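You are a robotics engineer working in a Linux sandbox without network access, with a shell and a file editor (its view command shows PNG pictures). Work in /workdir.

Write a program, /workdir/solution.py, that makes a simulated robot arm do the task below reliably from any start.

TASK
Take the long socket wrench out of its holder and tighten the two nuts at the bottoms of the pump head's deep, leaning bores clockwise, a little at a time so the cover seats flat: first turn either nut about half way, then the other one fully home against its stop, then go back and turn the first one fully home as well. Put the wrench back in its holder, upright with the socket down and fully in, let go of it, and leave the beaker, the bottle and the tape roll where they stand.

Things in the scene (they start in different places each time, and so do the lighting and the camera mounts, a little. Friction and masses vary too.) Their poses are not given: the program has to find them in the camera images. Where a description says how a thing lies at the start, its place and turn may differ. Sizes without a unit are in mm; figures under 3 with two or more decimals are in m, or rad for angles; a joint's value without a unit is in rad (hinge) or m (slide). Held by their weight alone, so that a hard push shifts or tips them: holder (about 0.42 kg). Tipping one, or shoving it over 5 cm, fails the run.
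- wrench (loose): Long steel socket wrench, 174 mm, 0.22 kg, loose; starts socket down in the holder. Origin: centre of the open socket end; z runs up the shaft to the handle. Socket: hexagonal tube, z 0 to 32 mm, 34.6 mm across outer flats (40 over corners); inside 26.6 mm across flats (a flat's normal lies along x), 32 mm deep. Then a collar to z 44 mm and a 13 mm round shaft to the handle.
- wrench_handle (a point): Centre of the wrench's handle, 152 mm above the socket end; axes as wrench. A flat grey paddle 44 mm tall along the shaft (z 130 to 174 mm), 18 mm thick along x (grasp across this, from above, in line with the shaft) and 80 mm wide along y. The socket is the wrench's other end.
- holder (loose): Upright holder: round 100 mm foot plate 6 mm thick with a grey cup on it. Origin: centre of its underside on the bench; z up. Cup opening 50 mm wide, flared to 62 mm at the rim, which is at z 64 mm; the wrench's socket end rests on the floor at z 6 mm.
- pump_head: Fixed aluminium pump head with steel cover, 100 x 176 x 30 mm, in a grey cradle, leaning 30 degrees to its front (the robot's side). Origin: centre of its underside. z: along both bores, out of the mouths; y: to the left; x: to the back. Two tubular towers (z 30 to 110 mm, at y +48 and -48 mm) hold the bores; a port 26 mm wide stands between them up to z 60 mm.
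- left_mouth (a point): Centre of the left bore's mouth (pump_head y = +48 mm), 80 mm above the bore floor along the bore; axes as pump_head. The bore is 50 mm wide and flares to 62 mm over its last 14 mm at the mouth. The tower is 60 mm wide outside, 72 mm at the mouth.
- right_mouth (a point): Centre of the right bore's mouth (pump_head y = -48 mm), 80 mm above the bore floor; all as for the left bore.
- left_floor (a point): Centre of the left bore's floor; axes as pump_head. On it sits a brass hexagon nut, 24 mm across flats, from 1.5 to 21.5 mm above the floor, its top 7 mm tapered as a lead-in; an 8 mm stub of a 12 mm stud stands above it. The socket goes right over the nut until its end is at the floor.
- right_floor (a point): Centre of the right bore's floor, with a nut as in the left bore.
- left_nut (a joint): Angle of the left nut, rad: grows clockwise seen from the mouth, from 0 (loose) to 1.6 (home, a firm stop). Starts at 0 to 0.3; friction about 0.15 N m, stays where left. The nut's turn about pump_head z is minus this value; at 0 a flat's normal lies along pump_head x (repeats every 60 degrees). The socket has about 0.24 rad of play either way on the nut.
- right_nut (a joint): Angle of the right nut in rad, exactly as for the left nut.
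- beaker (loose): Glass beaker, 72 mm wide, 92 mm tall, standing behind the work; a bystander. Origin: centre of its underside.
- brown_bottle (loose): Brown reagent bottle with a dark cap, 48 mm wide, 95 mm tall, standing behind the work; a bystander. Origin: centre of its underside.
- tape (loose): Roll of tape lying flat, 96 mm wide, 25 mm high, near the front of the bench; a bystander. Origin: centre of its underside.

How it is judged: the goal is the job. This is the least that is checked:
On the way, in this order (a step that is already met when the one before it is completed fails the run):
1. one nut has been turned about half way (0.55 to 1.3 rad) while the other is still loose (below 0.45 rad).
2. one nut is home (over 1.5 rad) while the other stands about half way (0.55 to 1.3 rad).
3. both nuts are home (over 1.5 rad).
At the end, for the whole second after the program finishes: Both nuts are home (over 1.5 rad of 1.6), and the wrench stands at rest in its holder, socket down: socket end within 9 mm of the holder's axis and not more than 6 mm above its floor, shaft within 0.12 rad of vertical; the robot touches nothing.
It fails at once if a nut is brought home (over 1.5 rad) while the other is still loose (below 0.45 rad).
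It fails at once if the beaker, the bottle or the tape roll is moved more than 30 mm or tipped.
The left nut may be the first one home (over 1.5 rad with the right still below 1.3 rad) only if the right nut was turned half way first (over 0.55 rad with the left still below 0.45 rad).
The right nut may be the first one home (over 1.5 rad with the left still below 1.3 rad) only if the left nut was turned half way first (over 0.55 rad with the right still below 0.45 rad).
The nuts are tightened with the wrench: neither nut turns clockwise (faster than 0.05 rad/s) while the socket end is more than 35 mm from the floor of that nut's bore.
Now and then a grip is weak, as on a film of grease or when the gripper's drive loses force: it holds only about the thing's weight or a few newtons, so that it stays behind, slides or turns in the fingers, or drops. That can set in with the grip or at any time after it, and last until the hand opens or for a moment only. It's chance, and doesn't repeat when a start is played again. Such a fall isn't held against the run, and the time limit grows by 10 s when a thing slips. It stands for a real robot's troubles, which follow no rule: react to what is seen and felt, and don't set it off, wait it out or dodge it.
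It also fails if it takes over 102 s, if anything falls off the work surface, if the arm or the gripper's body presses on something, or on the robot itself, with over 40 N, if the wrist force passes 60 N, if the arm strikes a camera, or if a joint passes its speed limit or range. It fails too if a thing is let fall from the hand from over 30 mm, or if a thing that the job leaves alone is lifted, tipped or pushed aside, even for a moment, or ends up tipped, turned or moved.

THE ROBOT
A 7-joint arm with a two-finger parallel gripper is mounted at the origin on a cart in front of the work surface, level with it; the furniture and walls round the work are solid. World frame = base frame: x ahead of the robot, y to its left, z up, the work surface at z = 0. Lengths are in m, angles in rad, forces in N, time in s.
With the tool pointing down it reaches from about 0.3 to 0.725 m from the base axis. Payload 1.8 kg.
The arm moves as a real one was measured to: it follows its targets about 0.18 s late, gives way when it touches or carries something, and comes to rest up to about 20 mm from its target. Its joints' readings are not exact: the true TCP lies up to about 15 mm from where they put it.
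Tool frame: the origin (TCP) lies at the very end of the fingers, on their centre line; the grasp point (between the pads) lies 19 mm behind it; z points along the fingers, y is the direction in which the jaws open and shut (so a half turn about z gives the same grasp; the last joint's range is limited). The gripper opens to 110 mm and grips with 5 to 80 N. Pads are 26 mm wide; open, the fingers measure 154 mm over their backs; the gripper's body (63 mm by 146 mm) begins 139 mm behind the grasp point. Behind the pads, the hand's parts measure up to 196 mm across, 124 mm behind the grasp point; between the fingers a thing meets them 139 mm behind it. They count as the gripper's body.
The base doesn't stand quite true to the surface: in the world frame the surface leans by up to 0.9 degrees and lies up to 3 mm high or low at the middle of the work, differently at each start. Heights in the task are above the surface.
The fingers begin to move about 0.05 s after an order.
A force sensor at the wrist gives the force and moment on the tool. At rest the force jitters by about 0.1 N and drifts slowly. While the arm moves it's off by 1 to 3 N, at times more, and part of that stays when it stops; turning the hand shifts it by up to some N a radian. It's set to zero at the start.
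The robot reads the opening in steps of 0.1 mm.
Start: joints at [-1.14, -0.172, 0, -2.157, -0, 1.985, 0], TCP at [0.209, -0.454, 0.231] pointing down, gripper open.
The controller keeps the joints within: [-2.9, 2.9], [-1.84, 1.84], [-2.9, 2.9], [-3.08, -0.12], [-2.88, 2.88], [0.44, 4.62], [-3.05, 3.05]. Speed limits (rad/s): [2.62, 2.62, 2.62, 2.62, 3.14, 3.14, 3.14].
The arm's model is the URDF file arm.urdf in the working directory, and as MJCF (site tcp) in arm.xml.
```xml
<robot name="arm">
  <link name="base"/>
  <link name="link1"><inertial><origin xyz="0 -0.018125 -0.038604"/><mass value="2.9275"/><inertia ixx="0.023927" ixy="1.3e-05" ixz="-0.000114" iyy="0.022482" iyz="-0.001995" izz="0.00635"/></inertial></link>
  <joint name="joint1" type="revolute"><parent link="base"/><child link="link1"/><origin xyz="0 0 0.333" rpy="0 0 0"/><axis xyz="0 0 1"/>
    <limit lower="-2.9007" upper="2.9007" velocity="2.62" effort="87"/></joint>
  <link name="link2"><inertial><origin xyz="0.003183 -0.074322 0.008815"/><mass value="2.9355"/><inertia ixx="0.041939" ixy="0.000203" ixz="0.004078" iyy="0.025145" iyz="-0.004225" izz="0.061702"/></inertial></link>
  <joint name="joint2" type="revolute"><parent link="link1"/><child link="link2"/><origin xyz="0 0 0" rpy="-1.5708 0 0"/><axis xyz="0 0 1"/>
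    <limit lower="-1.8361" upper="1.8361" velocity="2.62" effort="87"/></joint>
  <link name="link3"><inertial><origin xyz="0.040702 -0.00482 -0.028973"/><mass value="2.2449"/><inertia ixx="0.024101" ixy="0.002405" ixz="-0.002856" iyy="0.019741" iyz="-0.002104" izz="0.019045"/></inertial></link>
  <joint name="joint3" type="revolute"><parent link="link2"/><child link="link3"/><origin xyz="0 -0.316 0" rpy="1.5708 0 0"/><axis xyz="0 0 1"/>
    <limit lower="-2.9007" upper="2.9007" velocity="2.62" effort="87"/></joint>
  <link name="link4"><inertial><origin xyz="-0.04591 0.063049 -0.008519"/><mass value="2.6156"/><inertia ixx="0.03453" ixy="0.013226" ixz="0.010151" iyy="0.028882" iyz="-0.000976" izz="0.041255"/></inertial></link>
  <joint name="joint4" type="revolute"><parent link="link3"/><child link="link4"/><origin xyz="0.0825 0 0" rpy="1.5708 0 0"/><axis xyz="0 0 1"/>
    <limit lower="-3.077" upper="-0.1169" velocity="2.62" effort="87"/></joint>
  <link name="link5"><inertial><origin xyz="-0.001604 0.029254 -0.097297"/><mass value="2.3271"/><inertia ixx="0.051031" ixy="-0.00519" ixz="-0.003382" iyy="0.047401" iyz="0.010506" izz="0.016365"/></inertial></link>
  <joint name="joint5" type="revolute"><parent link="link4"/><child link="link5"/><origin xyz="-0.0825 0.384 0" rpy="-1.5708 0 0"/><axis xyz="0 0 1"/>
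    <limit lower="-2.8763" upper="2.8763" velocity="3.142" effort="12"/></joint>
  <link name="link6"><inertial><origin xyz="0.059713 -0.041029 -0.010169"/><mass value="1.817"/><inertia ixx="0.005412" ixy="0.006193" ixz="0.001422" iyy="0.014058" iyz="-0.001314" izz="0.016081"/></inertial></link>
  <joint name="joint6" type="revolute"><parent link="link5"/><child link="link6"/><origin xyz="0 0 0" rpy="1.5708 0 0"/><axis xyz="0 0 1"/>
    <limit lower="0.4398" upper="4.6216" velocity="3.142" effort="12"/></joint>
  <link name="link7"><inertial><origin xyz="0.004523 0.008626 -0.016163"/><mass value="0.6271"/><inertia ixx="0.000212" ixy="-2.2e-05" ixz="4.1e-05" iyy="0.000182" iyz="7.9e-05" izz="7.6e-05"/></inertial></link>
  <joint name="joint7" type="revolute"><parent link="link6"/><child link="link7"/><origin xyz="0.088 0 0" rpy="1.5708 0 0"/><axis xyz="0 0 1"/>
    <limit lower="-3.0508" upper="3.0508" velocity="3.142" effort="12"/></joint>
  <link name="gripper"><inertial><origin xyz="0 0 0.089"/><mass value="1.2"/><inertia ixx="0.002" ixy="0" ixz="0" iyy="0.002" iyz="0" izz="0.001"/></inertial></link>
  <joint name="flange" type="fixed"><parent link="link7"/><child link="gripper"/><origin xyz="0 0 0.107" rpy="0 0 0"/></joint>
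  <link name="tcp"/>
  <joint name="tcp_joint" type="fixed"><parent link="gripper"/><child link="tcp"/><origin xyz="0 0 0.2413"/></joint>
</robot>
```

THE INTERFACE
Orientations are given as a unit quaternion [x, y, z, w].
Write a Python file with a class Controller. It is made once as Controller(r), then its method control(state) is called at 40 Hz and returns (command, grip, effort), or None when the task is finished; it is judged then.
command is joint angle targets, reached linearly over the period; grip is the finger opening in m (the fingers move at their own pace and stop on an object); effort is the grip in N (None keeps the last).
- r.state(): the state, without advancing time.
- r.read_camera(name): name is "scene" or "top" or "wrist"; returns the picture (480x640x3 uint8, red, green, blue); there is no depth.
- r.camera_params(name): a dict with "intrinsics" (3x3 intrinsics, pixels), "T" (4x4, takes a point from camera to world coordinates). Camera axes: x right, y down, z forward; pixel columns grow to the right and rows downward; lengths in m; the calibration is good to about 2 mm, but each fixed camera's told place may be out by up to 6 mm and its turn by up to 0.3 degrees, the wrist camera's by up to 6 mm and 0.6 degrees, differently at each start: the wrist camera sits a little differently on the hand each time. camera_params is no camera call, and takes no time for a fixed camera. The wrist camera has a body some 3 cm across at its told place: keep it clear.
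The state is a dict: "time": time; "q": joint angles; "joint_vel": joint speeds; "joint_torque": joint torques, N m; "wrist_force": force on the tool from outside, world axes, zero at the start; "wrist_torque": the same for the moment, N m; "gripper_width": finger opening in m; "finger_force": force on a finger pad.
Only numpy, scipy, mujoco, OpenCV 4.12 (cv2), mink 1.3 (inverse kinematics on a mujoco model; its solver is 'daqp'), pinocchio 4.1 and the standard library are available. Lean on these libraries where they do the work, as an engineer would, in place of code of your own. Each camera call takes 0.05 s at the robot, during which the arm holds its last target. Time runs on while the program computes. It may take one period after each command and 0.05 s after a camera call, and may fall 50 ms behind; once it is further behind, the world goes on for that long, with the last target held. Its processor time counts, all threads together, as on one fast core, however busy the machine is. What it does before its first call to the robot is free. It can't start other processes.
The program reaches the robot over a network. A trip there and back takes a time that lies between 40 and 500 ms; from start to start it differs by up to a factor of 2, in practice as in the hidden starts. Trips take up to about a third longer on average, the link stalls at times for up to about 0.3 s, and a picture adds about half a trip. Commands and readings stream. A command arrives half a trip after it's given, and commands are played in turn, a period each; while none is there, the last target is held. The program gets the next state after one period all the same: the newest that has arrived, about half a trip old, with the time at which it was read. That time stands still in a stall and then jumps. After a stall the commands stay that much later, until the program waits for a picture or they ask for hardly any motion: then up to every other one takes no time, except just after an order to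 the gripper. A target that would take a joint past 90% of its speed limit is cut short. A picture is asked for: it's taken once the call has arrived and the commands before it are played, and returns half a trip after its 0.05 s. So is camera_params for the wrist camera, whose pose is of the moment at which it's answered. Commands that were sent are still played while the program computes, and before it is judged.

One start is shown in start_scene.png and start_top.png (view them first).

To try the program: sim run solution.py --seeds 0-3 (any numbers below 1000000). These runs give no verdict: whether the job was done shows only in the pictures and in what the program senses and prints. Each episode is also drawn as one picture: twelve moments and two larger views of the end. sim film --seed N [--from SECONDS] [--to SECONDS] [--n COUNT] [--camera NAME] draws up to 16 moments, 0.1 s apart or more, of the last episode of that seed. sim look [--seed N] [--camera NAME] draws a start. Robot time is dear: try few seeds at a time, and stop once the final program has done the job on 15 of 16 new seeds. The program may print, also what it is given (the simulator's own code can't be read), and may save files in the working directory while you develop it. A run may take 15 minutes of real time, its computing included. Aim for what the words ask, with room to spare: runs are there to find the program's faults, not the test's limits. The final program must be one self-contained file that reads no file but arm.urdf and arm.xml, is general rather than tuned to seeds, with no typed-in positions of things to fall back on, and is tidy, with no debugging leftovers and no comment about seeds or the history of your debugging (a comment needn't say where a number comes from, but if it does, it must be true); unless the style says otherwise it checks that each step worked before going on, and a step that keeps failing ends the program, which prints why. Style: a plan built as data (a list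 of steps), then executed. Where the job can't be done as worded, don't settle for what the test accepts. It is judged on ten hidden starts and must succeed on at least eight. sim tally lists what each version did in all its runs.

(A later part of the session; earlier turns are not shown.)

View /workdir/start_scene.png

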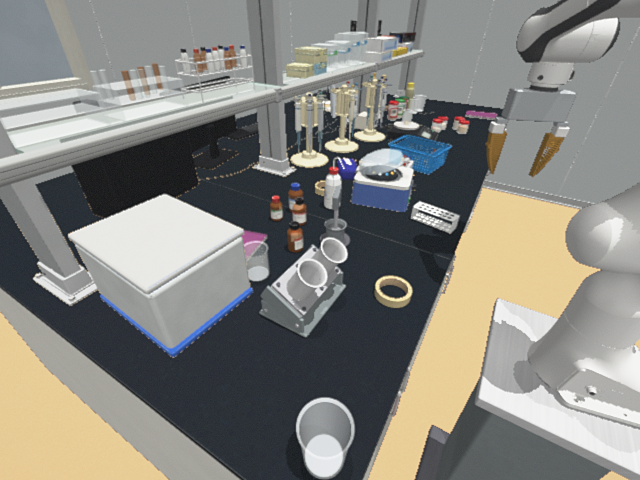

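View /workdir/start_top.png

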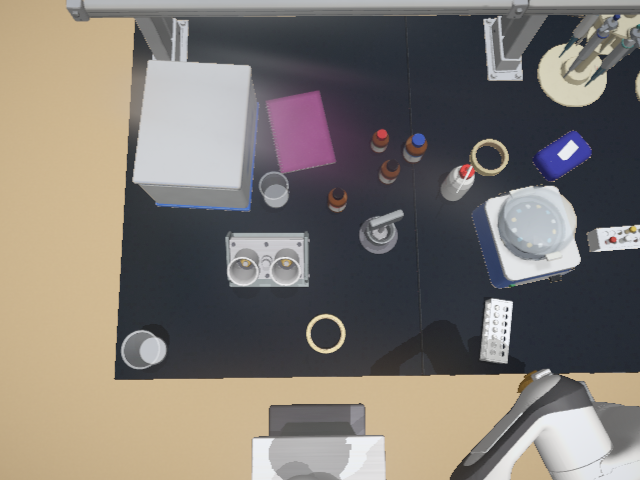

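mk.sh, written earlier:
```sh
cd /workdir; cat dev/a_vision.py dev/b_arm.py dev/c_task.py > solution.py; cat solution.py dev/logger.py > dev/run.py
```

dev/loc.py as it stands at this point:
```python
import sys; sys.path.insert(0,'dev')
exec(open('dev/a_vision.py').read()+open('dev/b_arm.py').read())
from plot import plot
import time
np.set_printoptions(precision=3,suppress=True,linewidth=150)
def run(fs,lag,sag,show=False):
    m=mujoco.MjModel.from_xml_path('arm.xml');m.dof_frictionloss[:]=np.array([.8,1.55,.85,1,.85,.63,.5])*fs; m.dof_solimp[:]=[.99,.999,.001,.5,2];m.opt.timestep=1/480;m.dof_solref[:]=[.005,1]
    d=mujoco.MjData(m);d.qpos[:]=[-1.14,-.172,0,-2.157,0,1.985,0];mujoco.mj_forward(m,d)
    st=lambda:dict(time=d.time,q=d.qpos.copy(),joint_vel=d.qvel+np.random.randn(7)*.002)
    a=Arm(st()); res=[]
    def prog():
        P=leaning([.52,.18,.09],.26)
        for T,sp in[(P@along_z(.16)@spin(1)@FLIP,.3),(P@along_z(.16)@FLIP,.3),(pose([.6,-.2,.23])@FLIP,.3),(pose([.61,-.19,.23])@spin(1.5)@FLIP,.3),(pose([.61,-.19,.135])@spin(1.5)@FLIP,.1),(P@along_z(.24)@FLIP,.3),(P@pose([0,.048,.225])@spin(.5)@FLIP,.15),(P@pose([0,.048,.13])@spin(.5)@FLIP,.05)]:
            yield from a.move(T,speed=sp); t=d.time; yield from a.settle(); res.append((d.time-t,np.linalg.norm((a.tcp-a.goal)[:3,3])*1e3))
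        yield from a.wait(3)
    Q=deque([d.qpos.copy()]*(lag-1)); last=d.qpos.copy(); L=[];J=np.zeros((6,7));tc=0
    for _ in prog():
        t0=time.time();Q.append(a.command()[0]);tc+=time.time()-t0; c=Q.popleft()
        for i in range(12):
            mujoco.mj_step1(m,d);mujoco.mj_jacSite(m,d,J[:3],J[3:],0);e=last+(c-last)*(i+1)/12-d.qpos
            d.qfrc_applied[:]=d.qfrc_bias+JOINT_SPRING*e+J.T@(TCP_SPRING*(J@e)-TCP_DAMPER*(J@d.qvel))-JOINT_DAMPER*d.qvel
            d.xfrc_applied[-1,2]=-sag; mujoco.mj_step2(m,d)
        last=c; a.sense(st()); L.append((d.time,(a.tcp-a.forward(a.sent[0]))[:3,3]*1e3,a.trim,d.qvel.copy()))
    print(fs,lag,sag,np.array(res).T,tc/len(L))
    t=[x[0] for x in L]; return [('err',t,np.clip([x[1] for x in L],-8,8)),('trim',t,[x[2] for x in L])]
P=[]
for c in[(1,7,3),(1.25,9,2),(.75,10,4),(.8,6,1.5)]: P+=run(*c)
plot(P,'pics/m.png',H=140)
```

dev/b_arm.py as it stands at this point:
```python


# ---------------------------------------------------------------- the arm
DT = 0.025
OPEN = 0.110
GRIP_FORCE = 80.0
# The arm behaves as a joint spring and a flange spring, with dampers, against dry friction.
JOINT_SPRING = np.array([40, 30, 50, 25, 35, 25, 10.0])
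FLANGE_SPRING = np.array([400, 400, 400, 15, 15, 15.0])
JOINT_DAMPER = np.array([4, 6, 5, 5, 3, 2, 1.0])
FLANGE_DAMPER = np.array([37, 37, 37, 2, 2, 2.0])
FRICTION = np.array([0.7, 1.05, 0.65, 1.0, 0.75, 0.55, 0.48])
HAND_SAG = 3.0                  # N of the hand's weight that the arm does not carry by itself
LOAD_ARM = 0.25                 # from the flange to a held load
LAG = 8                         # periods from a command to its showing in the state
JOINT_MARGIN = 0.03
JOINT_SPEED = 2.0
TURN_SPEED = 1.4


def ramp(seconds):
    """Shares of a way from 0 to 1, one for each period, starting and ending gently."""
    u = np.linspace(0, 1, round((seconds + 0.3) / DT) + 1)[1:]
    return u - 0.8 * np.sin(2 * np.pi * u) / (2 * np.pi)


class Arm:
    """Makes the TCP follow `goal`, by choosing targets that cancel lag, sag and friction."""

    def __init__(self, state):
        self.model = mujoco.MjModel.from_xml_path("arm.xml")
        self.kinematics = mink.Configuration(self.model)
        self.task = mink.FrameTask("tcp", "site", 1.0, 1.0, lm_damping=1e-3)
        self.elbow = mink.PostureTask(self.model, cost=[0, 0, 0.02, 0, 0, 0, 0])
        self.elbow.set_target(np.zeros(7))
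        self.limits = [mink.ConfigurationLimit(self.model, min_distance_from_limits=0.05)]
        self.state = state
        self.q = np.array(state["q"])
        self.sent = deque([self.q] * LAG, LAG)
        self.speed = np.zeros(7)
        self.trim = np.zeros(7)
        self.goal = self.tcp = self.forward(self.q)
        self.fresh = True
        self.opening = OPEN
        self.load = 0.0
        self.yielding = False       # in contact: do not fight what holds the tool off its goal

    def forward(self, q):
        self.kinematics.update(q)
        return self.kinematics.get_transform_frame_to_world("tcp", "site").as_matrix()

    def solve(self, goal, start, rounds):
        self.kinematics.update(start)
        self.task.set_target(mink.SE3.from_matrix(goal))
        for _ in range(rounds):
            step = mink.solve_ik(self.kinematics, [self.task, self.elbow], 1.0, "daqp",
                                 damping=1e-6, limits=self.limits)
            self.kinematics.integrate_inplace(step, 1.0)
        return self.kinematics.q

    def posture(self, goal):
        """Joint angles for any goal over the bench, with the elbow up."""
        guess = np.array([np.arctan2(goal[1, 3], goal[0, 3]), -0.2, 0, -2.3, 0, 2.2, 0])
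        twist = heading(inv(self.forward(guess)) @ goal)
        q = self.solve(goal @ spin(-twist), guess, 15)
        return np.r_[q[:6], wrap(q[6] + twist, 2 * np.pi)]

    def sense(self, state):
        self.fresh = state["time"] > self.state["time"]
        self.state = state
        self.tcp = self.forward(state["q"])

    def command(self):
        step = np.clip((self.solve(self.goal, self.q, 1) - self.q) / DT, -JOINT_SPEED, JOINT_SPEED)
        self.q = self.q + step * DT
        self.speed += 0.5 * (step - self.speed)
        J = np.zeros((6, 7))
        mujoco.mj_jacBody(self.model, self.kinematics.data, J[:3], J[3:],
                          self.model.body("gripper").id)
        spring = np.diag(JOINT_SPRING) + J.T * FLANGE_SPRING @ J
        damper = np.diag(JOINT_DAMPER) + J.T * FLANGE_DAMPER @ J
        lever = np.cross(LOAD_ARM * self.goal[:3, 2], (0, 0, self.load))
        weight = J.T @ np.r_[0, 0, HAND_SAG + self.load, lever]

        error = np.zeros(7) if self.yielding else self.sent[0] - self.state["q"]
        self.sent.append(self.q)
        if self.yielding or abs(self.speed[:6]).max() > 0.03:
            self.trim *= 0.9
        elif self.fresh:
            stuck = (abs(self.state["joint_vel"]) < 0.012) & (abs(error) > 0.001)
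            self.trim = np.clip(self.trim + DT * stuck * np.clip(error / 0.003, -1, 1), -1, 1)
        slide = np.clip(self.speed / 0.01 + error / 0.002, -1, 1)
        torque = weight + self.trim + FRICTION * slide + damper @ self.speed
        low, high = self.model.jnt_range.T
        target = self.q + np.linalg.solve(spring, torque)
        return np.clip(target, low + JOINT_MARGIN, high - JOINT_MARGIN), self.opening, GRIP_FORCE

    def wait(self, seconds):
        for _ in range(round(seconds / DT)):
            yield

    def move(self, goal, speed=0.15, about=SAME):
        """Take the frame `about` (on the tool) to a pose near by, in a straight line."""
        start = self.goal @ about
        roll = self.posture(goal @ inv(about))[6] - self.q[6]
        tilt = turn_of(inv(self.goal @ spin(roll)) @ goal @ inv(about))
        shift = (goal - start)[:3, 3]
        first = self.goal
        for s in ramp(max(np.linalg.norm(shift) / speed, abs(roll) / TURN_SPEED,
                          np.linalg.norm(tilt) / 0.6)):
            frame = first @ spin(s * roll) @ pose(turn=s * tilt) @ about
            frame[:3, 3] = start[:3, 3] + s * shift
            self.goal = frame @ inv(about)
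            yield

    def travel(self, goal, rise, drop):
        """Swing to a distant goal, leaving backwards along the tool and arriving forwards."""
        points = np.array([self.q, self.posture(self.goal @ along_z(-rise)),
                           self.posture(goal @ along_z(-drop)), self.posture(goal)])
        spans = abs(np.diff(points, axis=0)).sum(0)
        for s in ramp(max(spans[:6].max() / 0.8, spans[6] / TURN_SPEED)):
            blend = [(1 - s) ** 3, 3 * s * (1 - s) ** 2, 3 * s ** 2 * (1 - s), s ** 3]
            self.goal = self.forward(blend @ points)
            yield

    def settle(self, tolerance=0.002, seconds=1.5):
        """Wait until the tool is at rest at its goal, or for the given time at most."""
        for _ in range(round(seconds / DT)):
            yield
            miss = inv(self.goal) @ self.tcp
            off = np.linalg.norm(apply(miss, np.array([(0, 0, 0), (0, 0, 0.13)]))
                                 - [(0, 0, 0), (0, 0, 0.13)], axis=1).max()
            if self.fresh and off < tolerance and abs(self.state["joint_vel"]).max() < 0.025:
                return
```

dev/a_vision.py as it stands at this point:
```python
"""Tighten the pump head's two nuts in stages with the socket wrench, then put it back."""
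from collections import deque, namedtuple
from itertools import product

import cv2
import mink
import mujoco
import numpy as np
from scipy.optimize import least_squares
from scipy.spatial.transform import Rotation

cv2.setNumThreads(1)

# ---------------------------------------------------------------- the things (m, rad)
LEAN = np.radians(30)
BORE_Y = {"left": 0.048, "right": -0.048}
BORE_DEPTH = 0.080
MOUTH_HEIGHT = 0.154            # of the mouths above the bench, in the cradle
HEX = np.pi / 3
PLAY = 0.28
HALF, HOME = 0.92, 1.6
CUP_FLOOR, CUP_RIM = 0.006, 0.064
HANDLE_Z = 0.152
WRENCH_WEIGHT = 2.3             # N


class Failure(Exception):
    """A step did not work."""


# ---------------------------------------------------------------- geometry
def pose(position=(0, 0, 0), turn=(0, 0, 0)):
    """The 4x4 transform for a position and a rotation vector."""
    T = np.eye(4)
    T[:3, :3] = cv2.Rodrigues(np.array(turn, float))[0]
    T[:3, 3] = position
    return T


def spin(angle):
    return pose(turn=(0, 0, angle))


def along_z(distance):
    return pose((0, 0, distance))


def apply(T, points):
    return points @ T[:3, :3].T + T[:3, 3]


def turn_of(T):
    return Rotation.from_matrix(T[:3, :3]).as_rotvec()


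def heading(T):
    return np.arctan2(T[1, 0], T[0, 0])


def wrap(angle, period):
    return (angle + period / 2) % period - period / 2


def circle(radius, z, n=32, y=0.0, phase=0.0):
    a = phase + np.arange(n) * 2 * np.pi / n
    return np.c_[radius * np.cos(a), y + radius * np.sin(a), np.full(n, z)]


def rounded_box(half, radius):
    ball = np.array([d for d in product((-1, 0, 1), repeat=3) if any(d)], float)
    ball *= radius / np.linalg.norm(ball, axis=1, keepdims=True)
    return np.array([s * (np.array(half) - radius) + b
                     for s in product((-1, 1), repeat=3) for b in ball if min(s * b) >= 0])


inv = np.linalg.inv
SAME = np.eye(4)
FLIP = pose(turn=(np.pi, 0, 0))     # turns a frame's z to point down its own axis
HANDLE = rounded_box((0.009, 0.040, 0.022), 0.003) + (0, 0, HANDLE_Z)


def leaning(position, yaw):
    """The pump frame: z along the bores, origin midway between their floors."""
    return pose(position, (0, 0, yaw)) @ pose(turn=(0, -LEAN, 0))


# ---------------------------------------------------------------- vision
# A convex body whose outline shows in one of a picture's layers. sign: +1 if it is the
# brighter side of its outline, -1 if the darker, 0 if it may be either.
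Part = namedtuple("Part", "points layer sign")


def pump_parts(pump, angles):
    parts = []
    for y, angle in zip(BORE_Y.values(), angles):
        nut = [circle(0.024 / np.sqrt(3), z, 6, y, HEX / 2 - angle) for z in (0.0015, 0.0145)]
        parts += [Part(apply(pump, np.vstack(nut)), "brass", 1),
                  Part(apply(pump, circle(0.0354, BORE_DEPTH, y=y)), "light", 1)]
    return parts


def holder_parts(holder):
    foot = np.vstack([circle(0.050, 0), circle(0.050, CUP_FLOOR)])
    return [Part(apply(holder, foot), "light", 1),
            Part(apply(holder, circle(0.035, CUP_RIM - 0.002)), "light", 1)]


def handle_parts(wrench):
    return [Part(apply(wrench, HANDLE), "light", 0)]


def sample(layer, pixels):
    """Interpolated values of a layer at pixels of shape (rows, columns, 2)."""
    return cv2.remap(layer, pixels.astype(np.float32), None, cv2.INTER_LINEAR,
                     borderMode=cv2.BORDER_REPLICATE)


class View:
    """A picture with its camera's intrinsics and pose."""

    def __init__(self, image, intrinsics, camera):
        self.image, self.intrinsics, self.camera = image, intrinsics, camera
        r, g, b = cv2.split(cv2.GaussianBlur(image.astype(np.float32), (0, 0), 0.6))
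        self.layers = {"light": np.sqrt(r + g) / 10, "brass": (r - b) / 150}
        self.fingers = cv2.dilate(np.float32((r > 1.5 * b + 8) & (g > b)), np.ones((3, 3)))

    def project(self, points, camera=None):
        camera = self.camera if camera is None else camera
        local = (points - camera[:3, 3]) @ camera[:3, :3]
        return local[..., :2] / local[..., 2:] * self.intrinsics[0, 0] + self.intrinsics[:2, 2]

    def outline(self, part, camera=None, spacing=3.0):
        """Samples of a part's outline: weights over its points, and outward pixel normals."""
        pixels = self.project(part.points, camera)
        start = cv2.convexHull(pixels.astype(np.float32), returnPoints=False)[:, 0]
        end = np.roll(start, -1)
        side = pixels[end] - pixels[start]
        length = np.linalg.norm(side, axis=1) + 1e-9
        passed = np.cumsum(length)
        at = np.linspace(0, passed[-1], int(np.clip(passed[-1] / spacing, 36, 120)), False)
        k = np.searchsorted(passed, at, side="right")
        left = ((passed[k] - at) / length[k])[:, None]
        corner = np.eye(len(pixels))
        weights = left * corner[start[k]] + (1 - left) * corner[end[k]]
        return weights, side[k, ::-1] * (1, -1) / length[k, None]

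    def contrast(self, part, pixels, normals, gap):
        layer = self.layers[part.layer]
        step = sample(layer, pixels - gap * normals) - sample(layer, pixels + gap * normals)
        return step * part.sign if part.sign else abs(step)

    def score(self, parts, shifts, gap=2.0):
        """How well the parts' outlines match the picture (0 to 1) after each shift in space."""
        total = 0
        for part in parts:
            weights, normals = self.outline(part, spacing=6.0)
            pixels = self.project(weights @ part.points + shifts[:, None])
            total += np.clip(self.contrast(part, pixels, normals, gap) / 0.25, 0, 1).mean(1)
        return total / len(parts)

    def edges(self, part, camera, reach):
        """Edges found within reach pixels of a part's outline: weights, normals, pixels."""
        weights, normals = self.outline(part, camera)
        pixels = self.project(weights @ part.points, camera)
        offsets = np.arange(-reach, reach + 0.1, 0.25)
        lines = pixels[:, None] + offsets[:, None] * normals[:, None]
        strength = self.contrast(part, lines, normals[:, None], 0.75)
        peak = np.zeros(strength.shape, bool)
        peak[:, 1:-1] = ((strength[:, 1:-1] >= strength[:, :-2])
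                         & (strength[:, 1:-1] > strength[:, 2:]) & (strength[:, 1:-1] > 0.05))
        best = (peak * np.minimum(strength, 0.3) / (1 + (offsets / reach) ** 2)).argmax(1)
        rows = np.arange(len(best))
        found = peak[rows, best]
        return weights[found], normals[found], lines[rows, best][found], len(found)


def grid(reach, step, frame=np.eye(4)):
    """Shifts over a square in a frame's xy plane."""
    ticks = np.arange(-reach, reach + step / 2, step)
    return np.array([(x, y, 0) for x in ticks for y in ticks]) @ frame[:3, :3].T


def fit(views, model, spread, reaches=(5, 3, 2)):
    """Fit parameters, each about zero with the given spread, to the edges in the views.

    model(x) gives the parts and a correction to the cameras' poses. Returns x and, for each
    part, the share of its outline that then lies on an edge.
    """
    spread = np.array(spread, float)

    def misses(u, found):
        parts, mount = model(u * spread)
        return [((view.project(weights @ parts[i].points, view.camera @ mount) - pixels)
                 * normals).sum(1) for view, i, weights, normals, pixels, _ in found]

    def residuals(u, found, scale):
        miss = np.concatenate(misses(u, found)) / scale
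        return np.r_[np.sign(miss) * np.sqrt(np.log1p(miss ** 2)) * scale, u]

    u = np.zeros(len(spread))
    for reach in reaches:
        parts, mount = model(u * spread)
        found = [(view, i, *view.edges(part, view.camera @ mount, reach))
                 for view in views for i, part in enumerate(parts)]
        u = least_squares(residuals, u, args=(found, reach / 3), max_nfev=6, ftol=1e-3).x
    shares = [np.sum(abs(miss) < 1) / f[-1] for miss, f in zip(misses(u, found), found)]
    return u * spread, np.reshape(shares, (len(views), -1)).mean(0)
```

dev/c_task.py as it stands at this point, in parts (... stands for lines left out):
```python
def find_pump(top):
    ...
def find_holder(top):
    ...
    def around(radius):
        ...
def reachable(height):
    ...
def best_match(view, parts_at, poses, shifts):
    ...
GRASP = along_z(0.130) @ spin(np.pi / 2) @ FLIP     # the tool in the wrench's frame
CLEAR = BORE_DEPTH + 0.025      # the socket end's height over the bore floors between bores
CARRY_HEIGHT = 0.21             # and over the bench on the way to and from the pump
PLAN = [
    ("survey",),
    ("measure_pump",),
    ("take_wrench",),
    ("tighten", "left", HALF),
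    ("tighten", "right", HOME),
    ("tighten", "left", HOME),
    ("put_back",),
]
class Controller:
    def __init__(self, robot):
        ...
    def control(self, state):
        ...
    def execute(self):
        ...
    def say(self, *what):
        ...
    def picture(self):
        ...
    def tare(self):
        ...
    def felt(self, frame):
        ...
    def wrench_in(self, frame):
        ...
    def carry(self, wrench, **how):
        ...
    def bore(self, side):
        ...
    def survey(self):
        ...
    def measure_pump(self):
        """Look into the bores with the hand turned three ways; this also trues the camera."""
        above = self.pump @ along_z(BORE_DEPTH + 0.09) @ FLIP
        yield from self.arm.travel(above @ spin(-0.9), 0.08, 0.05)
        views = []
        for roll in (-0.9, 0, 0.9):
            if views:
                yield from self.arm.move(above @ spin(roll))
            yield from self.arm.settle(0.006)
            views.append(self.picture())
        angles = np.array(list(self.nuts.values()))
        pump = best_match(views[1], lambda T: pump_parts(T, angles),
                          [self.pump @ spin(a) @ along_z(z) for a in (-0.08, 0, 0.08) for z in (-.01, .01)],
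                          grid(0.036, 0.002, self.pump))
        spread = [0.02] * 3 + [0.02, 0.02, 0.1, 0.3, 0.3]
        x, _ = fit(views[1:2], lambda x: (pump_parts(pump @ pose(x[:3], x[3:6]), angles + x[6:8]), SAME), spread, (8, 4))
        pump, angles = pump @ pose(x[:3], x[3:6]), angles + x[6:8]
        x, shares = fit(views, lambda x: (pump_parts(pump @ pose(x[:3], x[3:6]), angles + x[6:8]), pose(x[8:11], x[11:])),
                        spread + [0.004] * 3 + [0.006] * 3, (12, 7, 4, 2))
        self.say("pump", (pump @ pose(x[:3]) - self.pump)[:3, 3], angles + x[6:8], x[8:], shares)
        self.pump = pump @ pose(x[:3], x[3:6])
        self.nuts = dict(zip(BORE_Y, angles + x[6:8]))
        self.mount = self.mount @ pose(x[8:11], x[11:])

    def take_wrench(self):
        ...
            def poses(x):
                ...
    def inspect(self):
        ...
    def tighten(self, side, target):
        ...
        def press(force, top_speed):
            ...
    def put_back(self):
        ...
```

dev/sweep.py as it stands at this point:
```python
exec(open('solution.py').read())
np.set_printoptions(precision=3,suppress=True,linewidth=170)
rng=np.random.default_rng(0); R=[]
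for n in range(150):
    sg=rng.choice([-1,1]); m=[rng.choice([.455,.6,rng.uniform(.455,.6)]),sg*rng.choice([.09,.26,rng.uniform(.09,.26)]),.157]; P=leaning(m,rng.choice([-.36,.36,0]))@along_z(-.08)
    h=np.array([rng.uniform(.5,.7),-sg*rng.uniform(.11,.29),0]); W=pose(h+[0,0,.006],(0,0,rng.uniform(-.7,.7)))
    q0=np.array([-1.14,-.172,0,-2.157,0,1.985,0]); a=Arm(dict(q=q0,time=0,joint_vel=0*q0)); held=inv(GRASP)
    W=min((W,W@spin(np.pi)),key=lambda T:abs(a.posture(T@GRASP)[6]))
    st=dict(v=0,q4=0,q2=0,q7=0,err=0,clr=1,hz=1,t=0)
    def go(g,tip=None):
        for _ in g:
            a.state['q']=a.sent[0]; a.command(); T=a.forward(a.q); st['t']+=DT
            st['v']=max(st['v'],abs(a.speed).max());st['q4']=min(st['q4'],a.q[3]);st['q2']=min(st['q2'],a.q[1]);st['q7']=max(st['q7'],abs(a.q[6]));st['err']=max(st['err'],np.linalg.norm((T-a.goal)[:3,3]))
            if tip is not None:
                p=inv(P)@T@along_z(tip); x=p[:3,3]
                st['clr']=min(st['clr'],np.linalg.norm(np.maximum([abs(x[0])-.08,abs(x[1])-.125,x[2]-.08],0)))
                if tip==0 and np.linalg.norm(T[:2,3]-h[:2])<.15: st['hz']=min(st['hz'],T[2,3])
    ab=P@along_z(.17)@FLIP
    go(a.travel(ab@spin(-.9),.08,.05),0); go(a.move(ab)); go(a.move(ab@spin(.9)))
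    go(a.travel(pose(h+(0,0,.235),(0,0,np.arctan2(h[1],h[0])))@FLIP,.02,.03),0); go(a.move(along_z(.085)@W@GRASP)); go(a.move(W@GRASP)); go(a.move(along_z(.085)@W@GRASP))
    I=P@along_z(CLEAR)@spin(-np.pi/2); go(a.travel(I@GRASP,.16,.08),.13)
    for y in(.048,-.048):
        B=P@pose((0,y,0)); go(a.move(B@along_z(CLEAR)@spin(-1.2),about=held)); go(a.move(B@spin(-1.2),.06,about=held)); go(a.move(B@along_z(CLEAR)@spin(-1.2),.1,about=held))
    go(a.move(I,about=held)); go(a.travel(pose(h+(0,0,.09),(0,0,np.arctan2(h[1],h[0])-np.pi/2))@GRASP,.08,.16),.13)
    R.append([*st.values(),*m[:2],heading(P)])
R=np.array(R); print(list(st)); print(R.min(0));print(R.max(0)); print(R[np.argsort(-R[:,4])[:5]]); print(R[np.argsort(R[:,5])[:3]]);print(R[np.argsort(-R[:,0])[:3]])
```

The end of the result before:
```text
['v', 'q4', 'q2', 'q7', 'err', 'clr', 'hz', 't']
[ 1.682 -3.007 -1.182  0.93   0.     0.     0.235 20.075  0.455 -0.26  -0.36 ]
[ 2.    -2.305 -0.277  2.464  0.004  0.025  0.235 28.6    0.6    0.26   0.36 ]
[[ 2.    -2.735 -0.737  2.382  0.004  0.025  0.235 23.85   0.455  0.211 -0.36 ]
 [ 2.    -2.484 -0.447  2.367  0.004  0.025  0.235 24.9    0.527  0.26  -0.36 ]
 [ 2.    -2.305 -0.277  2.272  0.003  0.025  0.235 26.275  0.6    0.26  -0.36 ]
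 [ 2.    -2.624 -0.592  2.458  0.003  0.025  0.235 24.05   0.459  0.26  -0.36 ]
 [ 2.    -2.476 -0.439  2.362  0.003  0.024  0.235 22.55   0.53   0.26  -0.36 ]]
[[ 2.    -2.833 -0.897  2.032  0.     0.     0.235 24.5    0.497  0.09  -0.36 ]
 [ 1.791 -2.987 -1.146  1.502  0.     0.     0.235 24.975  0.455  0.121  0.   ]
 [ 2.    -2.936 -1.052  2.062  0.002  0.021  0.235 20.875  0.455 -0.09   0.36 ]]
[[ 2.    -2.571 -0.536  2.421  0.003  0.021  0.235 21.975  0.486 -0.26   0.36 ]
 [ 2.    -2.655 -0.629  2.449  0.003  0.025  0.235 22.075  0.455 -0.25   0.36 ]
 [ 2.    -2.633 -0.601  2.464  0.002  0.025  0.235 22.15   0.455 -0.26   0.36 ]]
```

```bash
cd /workdir; python - <<'E'
s=open('dev/b_arm.py').read()
a=s.index("        spans = abs(np.diff");b=s.index("    def settle")
s=s[:a]+'''        path = BPoly(points[:, None], [0, 1])(np.linspace(0, 1, 200))
        seconds = np.linalg.norm(np.diff(path, axis=0) / TRAVEL_SPEED, axis=1).cumsum()
        path = make_interp_spline(np.r_[0, seconds] / seconds[-1], path)
        for s in ramp(seconds[-1]):
            self.goal = self.forward(path(s))
            yield

'''+s[b:]
s=s.replace("TURN_SPEED = 1.4\n","TURN_SPEED = 1.3\nTRAVEL_SPEED = np.array([0.8, 0.8, 0.8, 0.9, 1.2, 1.2, 1.3])\n").replace("JOINT_SPEED = 2.0","JOINT_SPEED = 2.2")
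open('dev/b_arm.py','w').write(s)
s=open('dev/a_vision.py').read()
s=s.replace("from scipy.optimize","from scipy.interpolate import BPoly, make_interp_spline\nfrom scipy.optimize")
open('dev/a_vision.py','w').write(s)
s=open('dev/c_task.py').read()
s=s.replace("spin(-0.9), 0.08, 0.05)","spin(-0.9), 0.10, 0.12)")
open('dev/c_task.py','w').write(s)
E
sed -i 's/spin(-.9),.08,.05/spin(-.9),.10,.12/' dev/sweep.py; sh dev/mk.sh; OMP_NUM_THREADS=1 python dev/sweep.py 2>&1 | tail -20
```

```text
['v', 'q4', 'q2', 'q7', 'err', 'clr', 'hz', 't']
[ 1.6   -3.007 -1.182  0.93   0.     0.     0.235 21.175  0.455 -0.26  -0.36 ]
[ 1.914 -2.305 -0.277  2.464  0.     0.025  0.235 27.9    0.6    0.26   0.36 ]
[[ 1.8   -2.439 -0.415  2.159  0.     0.025  0.235 23.15   0.6   -0.183  0.36 ]
 [ 1.641 -2.557 -0.542  1.966  0.     0.025  0.235 24.175  0.6   -0.09   0.36 ]
 [ 1.6   -2.557 -0.542  1.966  0.     0.025  0.235 21.55   0.6   -0.09   0.36 ]
 [ 1.818 -2.557 -0.542  1.966  0.     0.025  0.235 22.05   0.6   -0.09   0.36 ]
 [ 1.848 -2.35  -0.322  2.241  0.     0.025  0.235 23.15   0.6   -0.236  0.36 ]]
[[ 1.847 -2.833 -0.897  2.032  0.     0.     0.235 27.8    0.497  0.09  -0.36 ]
 [ 1.67  -2.987 -1.146  1.502  0.     0.     0.235 27.875  0.455  0.121  0.   ]
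 [ 1.6   -2.936 -1.052  2.063  0.     0.021  0.235 23.1    0.455 -0.09   0.36 ]]
[[ 1.914 -2.571 -0.536  2.421  0.     0.021  0.235 24.3    0.486 -0.26   0.36 ]
 [ 1.911 -2.633 -0.601  2.464  0.     0.025  0.235 24.     0.455 -0.26   0.36 ]
 [ 1.911 -2.633 -0.601  2.464  0.     0.022  0.235 23.55   0.455 -0.26   0.36 ]]
```

```bash
cd /workdir; sed -i "s/^                if tip==0 and/                if st['clr']<.015 and not st.get('p'): print('close',tip,round(st['t'],1),x,m,h); tip=None\n                if tip==0 and/" dev/sweep.py;  OMP_NUM_THREADS=1 python dev/sweep.py 2>&1 | grep close; sim run dev/run.py --seeds 5-12
```

```text
close 0.13 13.9 [-0.016 -0.137  0.074] [np.float64(0.455), np.float64(0.12106108380258725), 0.157] [ 0.68  -0.283  0.   ]
close 0.13 24.3 [0.    0.    0.106] [np.float64(0.455), np.float64(0.12106108380258725), 0.157] [ 0.68  -0.283  0.   ]
close 0.13 13.7 [-0.008 -0.139  0.039] [np.float64(0.4970269667233254), np.float64(0.09), 0.157] [ 0.683 -0.249  0.   ]
close 0.13 24.6 [0.    0.    0.106] [np.float64(0.4970269667233254), np.float64(0.09), 0.157] [ 0.683 -0.249  0.   ]
seed 5: ran (57.42 s, 0.74 s of it while the program computed)
  peaks (forces smoothed over 0.04 s; joint_speed as a share of its limit): {'wrist_N': 11.76, 'joint_speed': 0.58}
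  printed:
    tag 02664
      6.5 pump [0.009 0.004 0.013] [0.122 0.235] [-0.002  0.004  0.001  0.001 -0.004  0.001] [0.861 0.75  0.861 0.769]
     10.3 holder [ 0.689 -0.221 -0.002] [ 0.001 -0.001 -0.002 -0.013 -0.007 -0.001 -0.     0.012] [0.625 0.537 0.942]
     11.8 holder [ 0.688 -0.221 -0.002] [ 0.    -0.001 -0.002 -0.013 -0.009 -0.001  0.     0.015] [0.738 0.503 0.895]
     13.2 grasp miss [ 0.025 -1.27  -0.909] [ 0.003  0.002 -0.004]
     13.7 held [-0.001  0.001  0.131] 0.015795 79.99722487855252
     15.0 lifted [ 0.252  0.155 -1.469]
     19.3 inspect [ 0.002 -0.003  0.001 -0.003  0.    -0.009] [0.122 0.235] [0.117 0.247] [1.    0.701 1.    0.839]
     20.6 above [-1.171 -1.01  93.906]
     23.3 stopped [ 0.837  4.693 -4.395] [-0.005  0.    -9.907] [-2.321  0.704  7.212]
     23.3 seated 0 [ 0.837  4.693 -4.395]
     24.6 running 0.22959235890787072 0.01867826163081808
     24.6 turned 1.0586177712216158 1.0832536116262519 [[-2.292 -2.193  8.825]
     [-1.247  1.163  0.23 ]] [-0.743  3.616 -4.301]
     28.1 inspect [ 0.     0.    -0.     0.     0.001  0.001] [0.92  0.247] [0.922 0.232] [1.    0.721 1.    0.759]
     29.3 above [-0.339  1.235 94.482]
     31.9 stopped [ 0.452  1.434 -4.548] [ 0.     0.    -9.156] [-1.675  0.494  7.502]
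     31.9 seated 0 [ 0.452  1.434 -4.548]
     34.8 running 0.14436917625775963 -0.011231060922973098
     34.8 turned 1.699920693924405 1.6482909355260162 [[-3.61  -0.362 12.116]
     [-0.615  1.916  0.263]] [-2.98  -0.502 -4.517]
     38.0 inspect [-0.001 -0.001 -0.    -0.002  0.001 -0.007] [0.922 1.6  ] [0.903 1.612] [1.    0.686 1.    0.828]
     39.3 above [-0.659 -0.848 93.697]
     42.0 stopped [ 0.908  6.666 -3.901] [ -0.057   0.019 -11.418] [-2.799  1.47   7.337]
     42.0 seated 0 [ 0.908  6.666 -3.901]
     44.1 running 0.17054870091037527 0.019201621987386862
     44.1 turned 1.0329128653186717 0.9767102012152286 [[-1.089 -1.516  3.413]
     [-0.973  0.513  0.288]] [-0.285  5.57  -3.567]
     47.4 inspect [ 0.001  0.001  0.     0.001 -0.001  0.007] [1.6   1.612] [1.589 1.606] [1.    0.724 1.    0.759]
     53.5 down [3.128 0.119 5.906] [-0.596 -0.061  3.755]
seed 6: ran (58.37 s, 0.73 s of it while the program computed)
  peaks (forces smoothed over 0.04 s; joint_speed as a share of its limit): {'wrist_N': 12.41, 'joint_speed': 0.61}
  printed:
    tag 25294
      6.5 pump [ 0.004 -0.001  0.019] [0.291 0.06 ] [-0.003  0.     0.001  0.006  0.001 -0.   ] [0.833 0.731 0.861 0.725]
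      9.2 holder [ 0.535 -0.125  0.009] [ 0.001 -0.001  0.009 -0.016  0.    -0.001  0.     0.005] [0.651 0.571 0.963]
     11.1 holder [ 0.535 -0.125  0.01 ] [ 0.001 -0.001  0.01  -0.018  0.002 -0.001  0.     0.005] [0.751 0.58  0.892]
     12.7 grasp miss [-0.578  0.617 -0.58 ] [-0.002 -0.001  0.002]
     13.2 held [ 0.001 -0.001  0.131] 0.015795 79.99750910021248
     14.6 lifted [-0.067  0.383 -1.367]
     17.9 inspect [ 0.002 -0.004  0.001 -0.002  0.001 -0.005] [0.291 0.06 ] [0.291 0.073] [1.    0.678 1.    0.782]
     19.1 above [ 0.507 -0.765 94.463]
     21.8 stopped [-1.738  4.774 -2.76 ] [-0.282  0.697 -8.881] [-3.272  0.741  8.869]
     21.8 seated 0 [-1.738  4.774 -2.76 ]
     23.0 running 0.17903560140315802 -0.0004365724532696497
     23.0 turned 0.8711415743700741 0.9090803320640168 [[ 1.007  2.849 -1.204]
     [ 0.928 -0.157  0.193]] [-3.123  7.496 -2.693]
     26.4 inspect [-0.001  0.001 -0.001 -0.001  0.001 -0.003] [0.92  0.073] [0.898 0.064] [1.    0.744 1.    0.744]
     27.9 above [-0.235  0.693 94.87 ]
     30.5 stopped [-3.171  0.636 -2.855] [-0.119  0.    -9.189] [-3.416  0.595  7.567]
     30.5 seated 0 [-3.171  0.636 -2.855]
     33.6 running 0.17207244914725278 0.01848151051731098
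     33.6 turned 1.8868119236732517 1.8157903683181082 [[ 2.366  2.245 -0.571]
     [ 0.865 -0.522  0.291]] [-4.098  4.14  -2.754]
     37.0 inspect [-0.    -0.001 -0.    -0.     0.001 -0.007] [0.898 1.6  ] [0.899 1.613] [1.    0.713 1.    0.744]
     38.4 above [ 0.189 -0.314 94.605]
     40.5 stopped [ 1.492  1.161 19.327] [-0.077  0.     9.824] [-2.213  0.821  7.314]
     42.7 seated 75 [ 1.104  6.449 -1.771]
     45.1 running 0.1583079915984055 0.05201472577706525
     45.1 turned 1.0429523845276034 0.9813598449572694 [[ 1.71   0.515 -0.687]
     [ 0.381 -0.397  0.272]] [-0.934  6.687 -1.675]
     49.0 inspect [-0.001  0.001  0.    -0.     0.001  0.004] [1.6   1.613] [1.583 1.602] [1.    0.747 1.    0.733]
     54.3 down [3.814 0.715 6.058] [-0.868  0.217  4.086]
seed 7: ran (58.73 s, 0.73 s of it while the program computed)
  peaks (forces smoothed over 0.04 s; joint_speed as a share of its limit): {'wrist_N': 13.32, 'joint_speed': 0.62}
  printed:
    tag 17190
      6.2 pump [ 0.005 -0.006  0.012] [0.079 0.128] [ 0.     0.001  0.002  0.008 -0.002 -0.002] [0.824 0.826 0.843 0.731]
      9.2 holder [0.597 0.189 0.008] [ 0.001  0.001  0.008  0.003 -0.03  -0.001  0.    -0.03 ] [0.692 0.417 0.86 ]
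     10.8 holder [0.595 0.189 0.008] [-0.001  0.001  0.008 -0.001 -0.026  0.    -0.    -0.03 ] [0.612 0.335 0.505]
     13.3 grasp miss [-0.712  1.204 -0.766] [-0.002 -0.004 -0.002]
     14.1 held [ 0.001 -0.001  0.131] 0.015795 79.98721530715102
     15.6 lifted [-0.296  0.112 -1.431]
     19.4 inspect [ 0.    -0.003  0.001 -0.002  0.001 -0.009] [0.079 0.128] [0.081 0.131] [1.    0.782 1.    0.828]
     20.6 above [ 1.472 -1.252 95.268]
     23.2 stopped [-0.587  3.552 -1.645] [ 0.     0.638 -7.   ] [-1.965  0.833  8.598]
     23.2 seated 0 [-0.587  3.552 -1.645]
     24.6 running 0.17351223360448784 0.004894530156044544
     24.6 turned 1.0964206457357437 1.1187470885811783 [[0.016 1.457 1.465]
     [0.942 0.235 0.176]] [-0.399  7.101 -1.47 ]
     28.1 inspect [-0.    -0.    -0.    -0.001  0.001  0.   ] [0.92  0.131] [0.893 0.132] [1.    0.793 1.    0.805]
     29.5 above [-0.329  0.643 94.976]
     32.1 stopped [-2.372  0.905 -2.474] [-0.001  0.    -8.428] [-2.359  0.796  7.288]
     32.1 seated 0 [-2.372  0.905 -2.474]
     35.1 running 0.11893451182588148 -0.0021856040669161084
     35.1 turned 1.8106756384101585 1.7482030107839976 [[ 2.158  0.64  -1.014]
     [ 0.543 -0.571  0.234]] [-3.41   3.995 -2.361]
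     38.5 inspect [-0.    -0.001  0.    -0.001  0.001 -0.006] [0.893 1.6  ] [0.907 1.604] [1.    0.756 1.    0.805]
     39.8 above [ 1.728 -0.574 95.309]
     42.5 stopped [ 1.275  6.625 -1.301] [-0.063  1.495 -9.781] [-2.849  2.247  8.073]
     42.5 seated 0 [ 1.275  6.625 -1.301]
     44.9 running 0.1254953809813625 0.02321810372442267
     44.9 turned 1.0277215048810462 0.9734156842113776 [[ 1.533  1.079 -1.37 ]
     [ 0.714 -0.588  0.248]] [ 0.914  8.839 -1.145]
     49.1 inspect [ 0.     0.002 -0.     0.001 -0.     0.002] [1.6   1.604] [1.596 1.596] [1.    0.802 1.    0.837]
     54.7 down [1.111 1.471 5.78 ] [-0.702 -0.286  3.862]
seed 8: ran (60.22 s, 0.76 s of it while the program computed)
  peaks (forces smoothed over 0.04 s; joint_speed as a share of its limit): {'wrist_N': 14.4, 'joint_speed': 0.62}
  printed:
    tag 08524
      7.0 pump [0.01  0.006 0.015] [0.019 0.287] [ 0.001 -0.001 -0.     0.003 -0.004 -0.001] [0.796 0.763 0.898 0.745]
     10.7 holder [ 0.606 -0.253  0.008] [ 0.002 -0.001  0.008 -0.029 -0.    -0.001 -0.001 -0.028] [0.811 0.583 0.8  ]
     12.1 holder [ 0.605 -0.253  0.003] [ 0.001 -0.001  0.003 -0.022 -0.011  0.     0.002 -0.023] [0.771 0.422 0.755]
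     14.4 grasp miss [-0.065  0.27  -0.538] [-0.001  0.001  0.004]
     14.9 held [-0.    -0.001  0.131] 0.015795 79.98245717371901
     16.3 lifted [-0.275 -0.154 -1.624]
     20.4 inspect [ 0.003 -0.001  0.001 -0.001  0.    -0.009] [0.019 0.287] [0.011 0.294] [1.    0.713 1.    0.713]
     21.7 above [ 0.195  0.624 94.411]
     24.6 stopped [-2.293  3.183 -6.317] [ -0.028   0.    -13.673] [-2.489 -1.019  7.184]
     24.6 seated 0 [-2.293  3.183 -6.317]
     26.0 running 0.23361544089196531 0.04117975737998424
     26.0 turned 1.1590439937522694 1.1890195961424097 [[-2.846 -4.319  9.128]
     [-1.542  0.84   0.257]] [-3.504  1.699 -6.237]
     29.6 inspect [ 0. -0. -0. -0. -0.  0.] [0.92  0.294] [0.907 0.278] [0.972 0.709 1.    0.709]
     31.2 above [-0.298 -0.887 94.242]
     34.0 stopped [-3.212  1.703 -5.494] [  0.   0. -10.] [-2.026 -0.983  7.999]
     34.0 seated 0 [-3.212  1.703 -5.494]
     36.8 running 0.16484738687849151 0.006980270018137579
     36.8 turned 1.659790507225235 1.6016423709449032 [[-3.783 -5.732 10.986]
     [-1.584  1.18   0.279]] [-3.865 -0.033 -5.354]
     40.3 inspect [-0.     0.    -0.    -0.    -0.001  0.   ] [0.907 1.6  ] [0.909 1.615] [0.917 0.733 1.    0.733]
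     41.7 above [-0.098  0.804 94.281]
     44.5 stopped [-1.954  2.456 -5.944] [  0.     0.   -10.75] [-1.679 -1.463  7.92 ]
     44.5 seated 0 [-1.954  2.456 -5.944]
     46.6 running 0.193258826938597 0.010464477612652097
     46.6 turned 1.0303658911120108 0.9706081651165173 [[-3.166 -4.309  9.608]
     [-1.447  1.011  0.31 ]] [-3.1    2.048 -5.765]
     50.1 inspect [ 0.    -0.    -0.    -0.    -0.    -0.001] [1.6   1.615] [1.606 1.611] [0.972 0.709 1.    0.733]
     56.1 down [1.82  0.713 5.804] [-0.549  0.294  4.02 ]
seed 9: ran (56.33 s, 0.64 s of it while the program computed)
  peaks (forces smoothed over 0.04 s; joint_speed as a share of its limit): {'wrist_N': 10.44, 'joint_speed': 0.61}
  printed:
    tag 14195
      6.3 pump [ 0.001 -0.     0.013] [0.065 0.106] [-0.004  0.     0.001 -0.002 -0.002  0.002] [0.769 0.927 0.87  0.933]
      9.6 holder [ 0.58  -0.305  0.006] [-0.    -0.001  0.006 -0.031  0.003 -0.001  0.001 -0.008] [0.657 0.607 0.916]
     11.5 holder [ 0.579 -0.306  0.006] [-0.001 -0.002  0.006 -0.03   0.001  0.     0.001 -0.017] [0.535 0.455 0.826]
     13.0 grasp miss [ 0.93   0.338 -0.375] [-0.001  0.    -0.002]
     13.5 held [-0.001 -0.     0.131] 0.015795 80.75444993108249
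     14.8 lifted [-0.023  0.064 -1.697]
     19.1 inspect [ 0.003 -0.001  0.    -0.001 -0.002 -0.006] [0.065 0.106] [0.067 0.118] [1.    0.851 1.    0.874]
     20.3 above [ 0.148 -0.535 94.656]
     22.9 stopped [-2.338  2.526 -2.279] [-0.093  0.    -8.271] [-3.173 -0.563  8.066]
     22.9 seated 0 [-2.338  2.526 -2.279]
     24.3 running 0.23241969867256548 0.02921422349281317
     24.3 turned 1.097896636143107 1.132541144682182 [[-1.269 -2.915  6.828]
     [-1.094  0.927  0.248]] [-3.835  3.462 -2.233]
     27.6 inspect [ 0.    -0.    -0.    -0.001 -0.    -0.   ] [0.92  0.118] [0.917 0.118] [1.    0.86  1.    0.872]
     28.9 above [-0.127  1.475 94.916]
     31.4 stopped [-4.176  1.326 -2.12 ] [ 0.   0.  -5.5] [-2.676 -0.649  8.391]
     31.4 seated 0 [-4.176  1.326 -2.12 ]
     34.4 running 0.1797247461310031 0.0020751425212894776
     34.4 turned 1.815141034727007 1.76200167967928 [[-2.827 -2.345  8.927]
     [-0.535  1.546  0.29 ]] [-4.92   1.771 -2.053]
     37.7 inspect [-0.001 -0.001  0.    -0.001  0.001 -0.006] [0.917 1.6  ] [0.907 1.616] [1.    0.791 1.    0.953]
     39.0 above [ 0.114  0.476 94.268]
     41.5 stopped [-2.188  3.236 -2.262] [ 0.    0.   -6.25] [-1.841 -1.135  8.55 ]
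     41.5 seated 0 [-2.188  3.236 -2.262]
     43.6 running 0.19129674365997182 0.016833573550738917
     43.6 turned 1.0208939842842597 0.9730230003579573 [[-1.775 -2.964  6.95 ]
     [-0.991  0.914  0.307]] [-3.536  4.405 -2.089]
     46.9 inspect [ 0.001  0.001 -0.     0.    -0.     0.007] [1.6   1.616] [1.611 1.612] [1.    0.86  1.    0.884]
     52.4 down [2.958 0.272 5.904] [-0.498  0.343  5.352]
seed 10: ran (59.43 s, 0.82 s of it while the program computed)
  peaks (forces smoothed over 0.04 s; joint_speed as a share of its limit): {'wrist_N': 12.92, 'joint_speed': 0.62}
  printed:
    tag 29444
      6.6 pump [0.012 0.005 0.013] [0.172 0.229] [ 0.002 -0.002 -0.     0.003  0.003  0.002] [0.852 0.774 0.861 0.762]
     10.5 holder [ 0.655 -0.275  0.001] [-0.001 -0.001  0.001 -0.02   0.003 -0.001  0.    -0.018] [0.644 0.554 0.933]
     12.3 holder [ 0.655 -0.276  0.002] [-0.001 -0.002  0.002 -0.021  0.004 -0.001  0.001 -0.017] [0.632 0.524 0.82 ]
     13.7 grasp miss [-0.902 -0.85  -0.448] [ 0.002  0.    -0.001]
     14.2 held [0.001 0.001 0.131] 0.015795 79.99516201223742
     15.6 lifted [ 0.161 -0.129 -1.503]
     20.1 inspect [ 0.003 -0.001  0.001 -0.001 -0.    -0.007] [0.172 0.229] [0.171 0.218] [1.    0.837 1.    0.872]
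     21.4 above [ 1.396  0.045 95.601]
     24.0 stopped [-0.557  2.201 -2.198] [ 0.  0. -7.] [-1.278 -1.274  7.1  ]
     24.0 seated 0 [-0.557  2.201 -2.198]
     25.3 running 0.20388636438225213 0.01107338967951876
     25.3 turned 1.000172839601446 1.0286307088697224 [[-3.393 -2.947  9.948]
     [-1.426  1.352  0.223]] [-1.673  0.358 -2.047]
     28.7 inspect [ 0. -0. -0. -0. -0. -0.] [0.92  0.218] [0.902 0.215] [1.    0.826 1.    0.849]
     30.3 above [ 0.616 -0.401 95.194]
     32.9 stopped [-2.77   2.018 -0.824] [-0.09  0.   -7.  ] [-3.026 -1.312  7.044]
     32.9 seated 0 [-2.77   2.018 -0.824]
     35.9 running 0.16148583658789298 0.004496335844537737
     35.9 turned 1.724652436323174 1.6654875640746072 [[-3.562 -3.81   9.488]
     [-1.541  1.144  0.272]] [-3.056 -0.941 -0.805]
     39.7 inspect [-0.  0.  0. -0.  0.  0.] [0.902 1.6  ] [0.896 1.6  ] [0.972 0.802 1.    0.849]
     41.0 above [ 0.814  0.446 95.449]
     43.7 stopped [-0.581  3.322 -1.748] [-0.092  0.    -9.106] [-2.845 -0.811  7.19 ]
     43.7 seated 0 [-0.581  3.322 -1.748]
     45.8 running 0.17804668648262742 -0.0006199768271497385
     45.8 turned 1.0477835944360157 0.9835131260741113 [[-2.395 -2.967  8.307]
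     [-1.501  0.741  0.301]] [-1.647  0.876 -1.704]
     49.3 inspect [ 0.    -0.    -0.    -0.001  0.    -0.   ] [1.6 1.6] [1.591 1.61 ] [1.    0.802 1.    0.837]
     55.5 down [3.372 0.39  5.863] [-0.507  0.096  3.656]
seed 11: ran (56.46 s, 0.66 s of it while the program computed)
  peaks (forces smoothed over 0.04 s; joint_speed as a share of its limit): {'wrist_N': 10.18, 'joint_speed': 0.62}
  printed:
    tag 95063
      6.3 pump [0.018 0.007 0.008] [0.201 0.078] [-0.003 -0.003 -0.001  0.004 -0.008  0.001] [0.787 0.742 0.861 0.853]
      9.7 holder [ 0.573 -0.23  -0.   ] [ 0.001 -0.002 -0.    -0.034 -0.009 -0.001 -0.     0.044] [0.629 0.542 0.933]
     11.3 holder [ 0.572 -0.231 -0.002] [ 0.    -0.003 -0.002 -0.033 -0.011 -0.001 -0.     0.046] [0.725 0.473 0.914]
     12.8 grasp miss [-0.359 -1.075 -0.742] [ 0.002  0.    -0.   ]
     13.3 held [0.    0.001 0.131] 0.015795 79.97639099166463
     14.6 lifted [-0.002 -0.201 -1.048]
     17.9 inspect [ 0.002 -0.    -0.     0.    -0.001 -0.008] [0.201 0.078] [0.19  0.096] [1.    0.837 1.    0.872]
     19.7 above [ 0.507  1.292 94.737]
     22.3 stopped [-0.993  2.888 -3.698] [ 0.     0.    -9.041] [-1.407 -1.397  7.589]
     22.3 seated 0 [-0.993  2.888 -3.698]
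     23.5 running 0.23680003240211664 0.024039407133481683
     23.5 turned 0.9731417995558096 1.009661807103336 [[ 0.792 -2.969  5.009]
     [-1.418 -0.276  0.244]] [-1.593  1.387 -3.652]
     26.9 inspect [ 0.    -0.    -0.    -0.001 -0.     0.001] [0.92  0.096] [0.912 0.088] [0.972 0.849 0.972 0.907]
     28.6 above [ 0.53  -0.185 95.189]
     31.2 stopped [-2.861  2.163 -3.05 ] [-0.054  0.    -7.   ] [-1.96  -1.218  7.592]
     31.2 seated 0 [-2.861  2.163 -3.05 ]
     34.2 running 0.16102210219642696 0.014415806165262607
     34.2 turned 1.8443871364172655 1.7915863700894057 [[-1.844 -4.677  8.03 ]
     [-1.503  0.769  0.278]] [-2.769 -0.745 -2.902]
     37.5 inspect [-0.  0. -0.  0. -0. -0.] [0.912 1.6  ] [0.912 1.59 ] [0.944 0.837 1.    0.884]
     38.8 above [ 1.435  1.212 95.381]
     41.6 stopped [-0.242  2.732 -3.42 ] [ -0.182   0.    -13.154] [-2.504 -1.512  7.477]
     41.6 seated 0 [-0.242  2.732 -3.42 ]
     43.6 running 0.1840952618433623 0.0494349867310387
     43.6 turned 1.0222605596053593 0.9679912716273135 [[-1.428 -3.998  6.683]
     [-1.417  0.433  0.298]] [-1.456  0.19  -3.294]
     46.9 inspect [ 0.     0.     0.     0.001 -0.     0.   ] [1.6  1.59] [1.595 1.589] [1.    0.837 1.    0.895]
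     52.5 down [3.797 0.792 5.923] [-1.033  0.175  5.025]
seed 12: ran (58.95 s, 0.54 s of it while the program computed)
  peaks (forces smoothed over 0.04 s; joint_speed as a share of its limit): {'wrist_N': 17.15, 'joint_speed': 0.62}
  printed:
    tag 92819
      6.1 pump [ 0.007 -0.006  0.016] [0.032 0.07 ] [-0.001  0.002  0.002  0.004  0.004 -0.   ] [0.852 0.823 0.852 0.739]
      9.4 holder [0.62  0.189 0.006] [ 0.002 -0.001  0.006 -0.019 -0.032 -0.001 -0.     0.006] [0.686 0.494 0.869]
     11.1 holder [0.619 0.188 0.006] [ 0.001 -0.002  0.006 -0.019 -0.03  -0.001  0.     0.004] [0.749 0.494 0.888]
     12.7 grasp miss [ 1.504  0.663 -0.653] [-0.002  0.001 -0.002]
     13.2 held [-0.001 -0.     0.13 ] 0.015795 80.90656160831713
     14.5 lifted [ 0.192 -0.482 -1.753]
     18.5 inspect [ 0.001 -0.004  0.001 -0.003  0.    -0.009] [0.032 0.07 ] [0.033 0.073] [0.972 0.793 0.972 0.839]
     19.9 above [-0.201 -1.364 94.622]
     22.5 stopped [-0.598  4.578 -2.897] [-0.092  0.226 -9.064] [-3.313  1.202  9.113]
     22.5 seated 0 [-0.598  4.578 -2.897]
     24.0 running 0.1830480202992337 0.030508845890190026
     24.0 turned 1.1316598884768585 1.1671152160096334 [[-2.617  2.85   4.809]
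     [ 1.315  1.042  0.183]] [-1.983  7.814 -2.815]
     27.3 inspect [-0.    -0.    -0.    -0.001  0.001  0.   ] [0.92  0.073] [0.915 0.078] [1.    0.816 1.    0.851]
     28.8 above [-1.039  0.351 94.601]
     30.8 stopped [ 0.434 -0.674 16.946] [ 0.     0.    11.119] [-1.778  0.207  7.812]
     31.9 seated 28 [-3.757  1.782 -3.67 ]
     34.9 running 0.17882782461376925 0.010541287483609064
     34.9 turned 1.8618494772729737 1.8018177659709298 [[-0.466  2.29   4.752]
     [ 0.872 -0.053  0.302]] [-3.618  5.161 -3.884]
     38.2 inspect [ 0.    -0.002 -0.    -0.002 -0.    -0.008] [0.915 1.6  ] [0.922 1.601] [1.    0.77  1.    0.908]
     39.6 above [-0.408 -1.058 94.529]
     41.5 stopped [ 0.924  2.957 18.52 ] [ 0.     0.    13.338] [-1.909  0.196  7.821]
     43.8 seated 77 [ 1.392  8.307 -2.401]
     45.9 running 0.2170549889335877 0.020102914974320842
     45.9 turned 1.0000138223350068 0.9583561021379698 [[-3.784 -0.34  10.623]
     [-0.397  1.696  0.328]] [-0.248  8.913 -2.395]
     49.5 inspect [-0.001  0.002 -0.    -0.     0.     0.005] [1.6   1.601] [1.6   1.597] [1.    0.851 1.    0.747]
     55.0 down [2.166 2.264 6.086] [-0.802 -0.3    3.569]
seed 5 drawn, picture: /workdir/pics/film_40_5.png
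seed 6 drawn, picture: /workdir/pics/film_40_6.png
seed 7 drawn, picture: /workdir/pics/film_40_7.png
seed 8 drawn, picture: /workdir/pics/film_40_8.png
seed 9 drawn, picture: /workdir/pics/film_40_9.png
seed 10 drawn, picture: /workdir/pics/film_40_10.png
seed 11 drawn, picture: /workdir/pics/film_40_11.png
seed 12 drawn, picture: /workdir/pics/film_40_12.png
8 run
```

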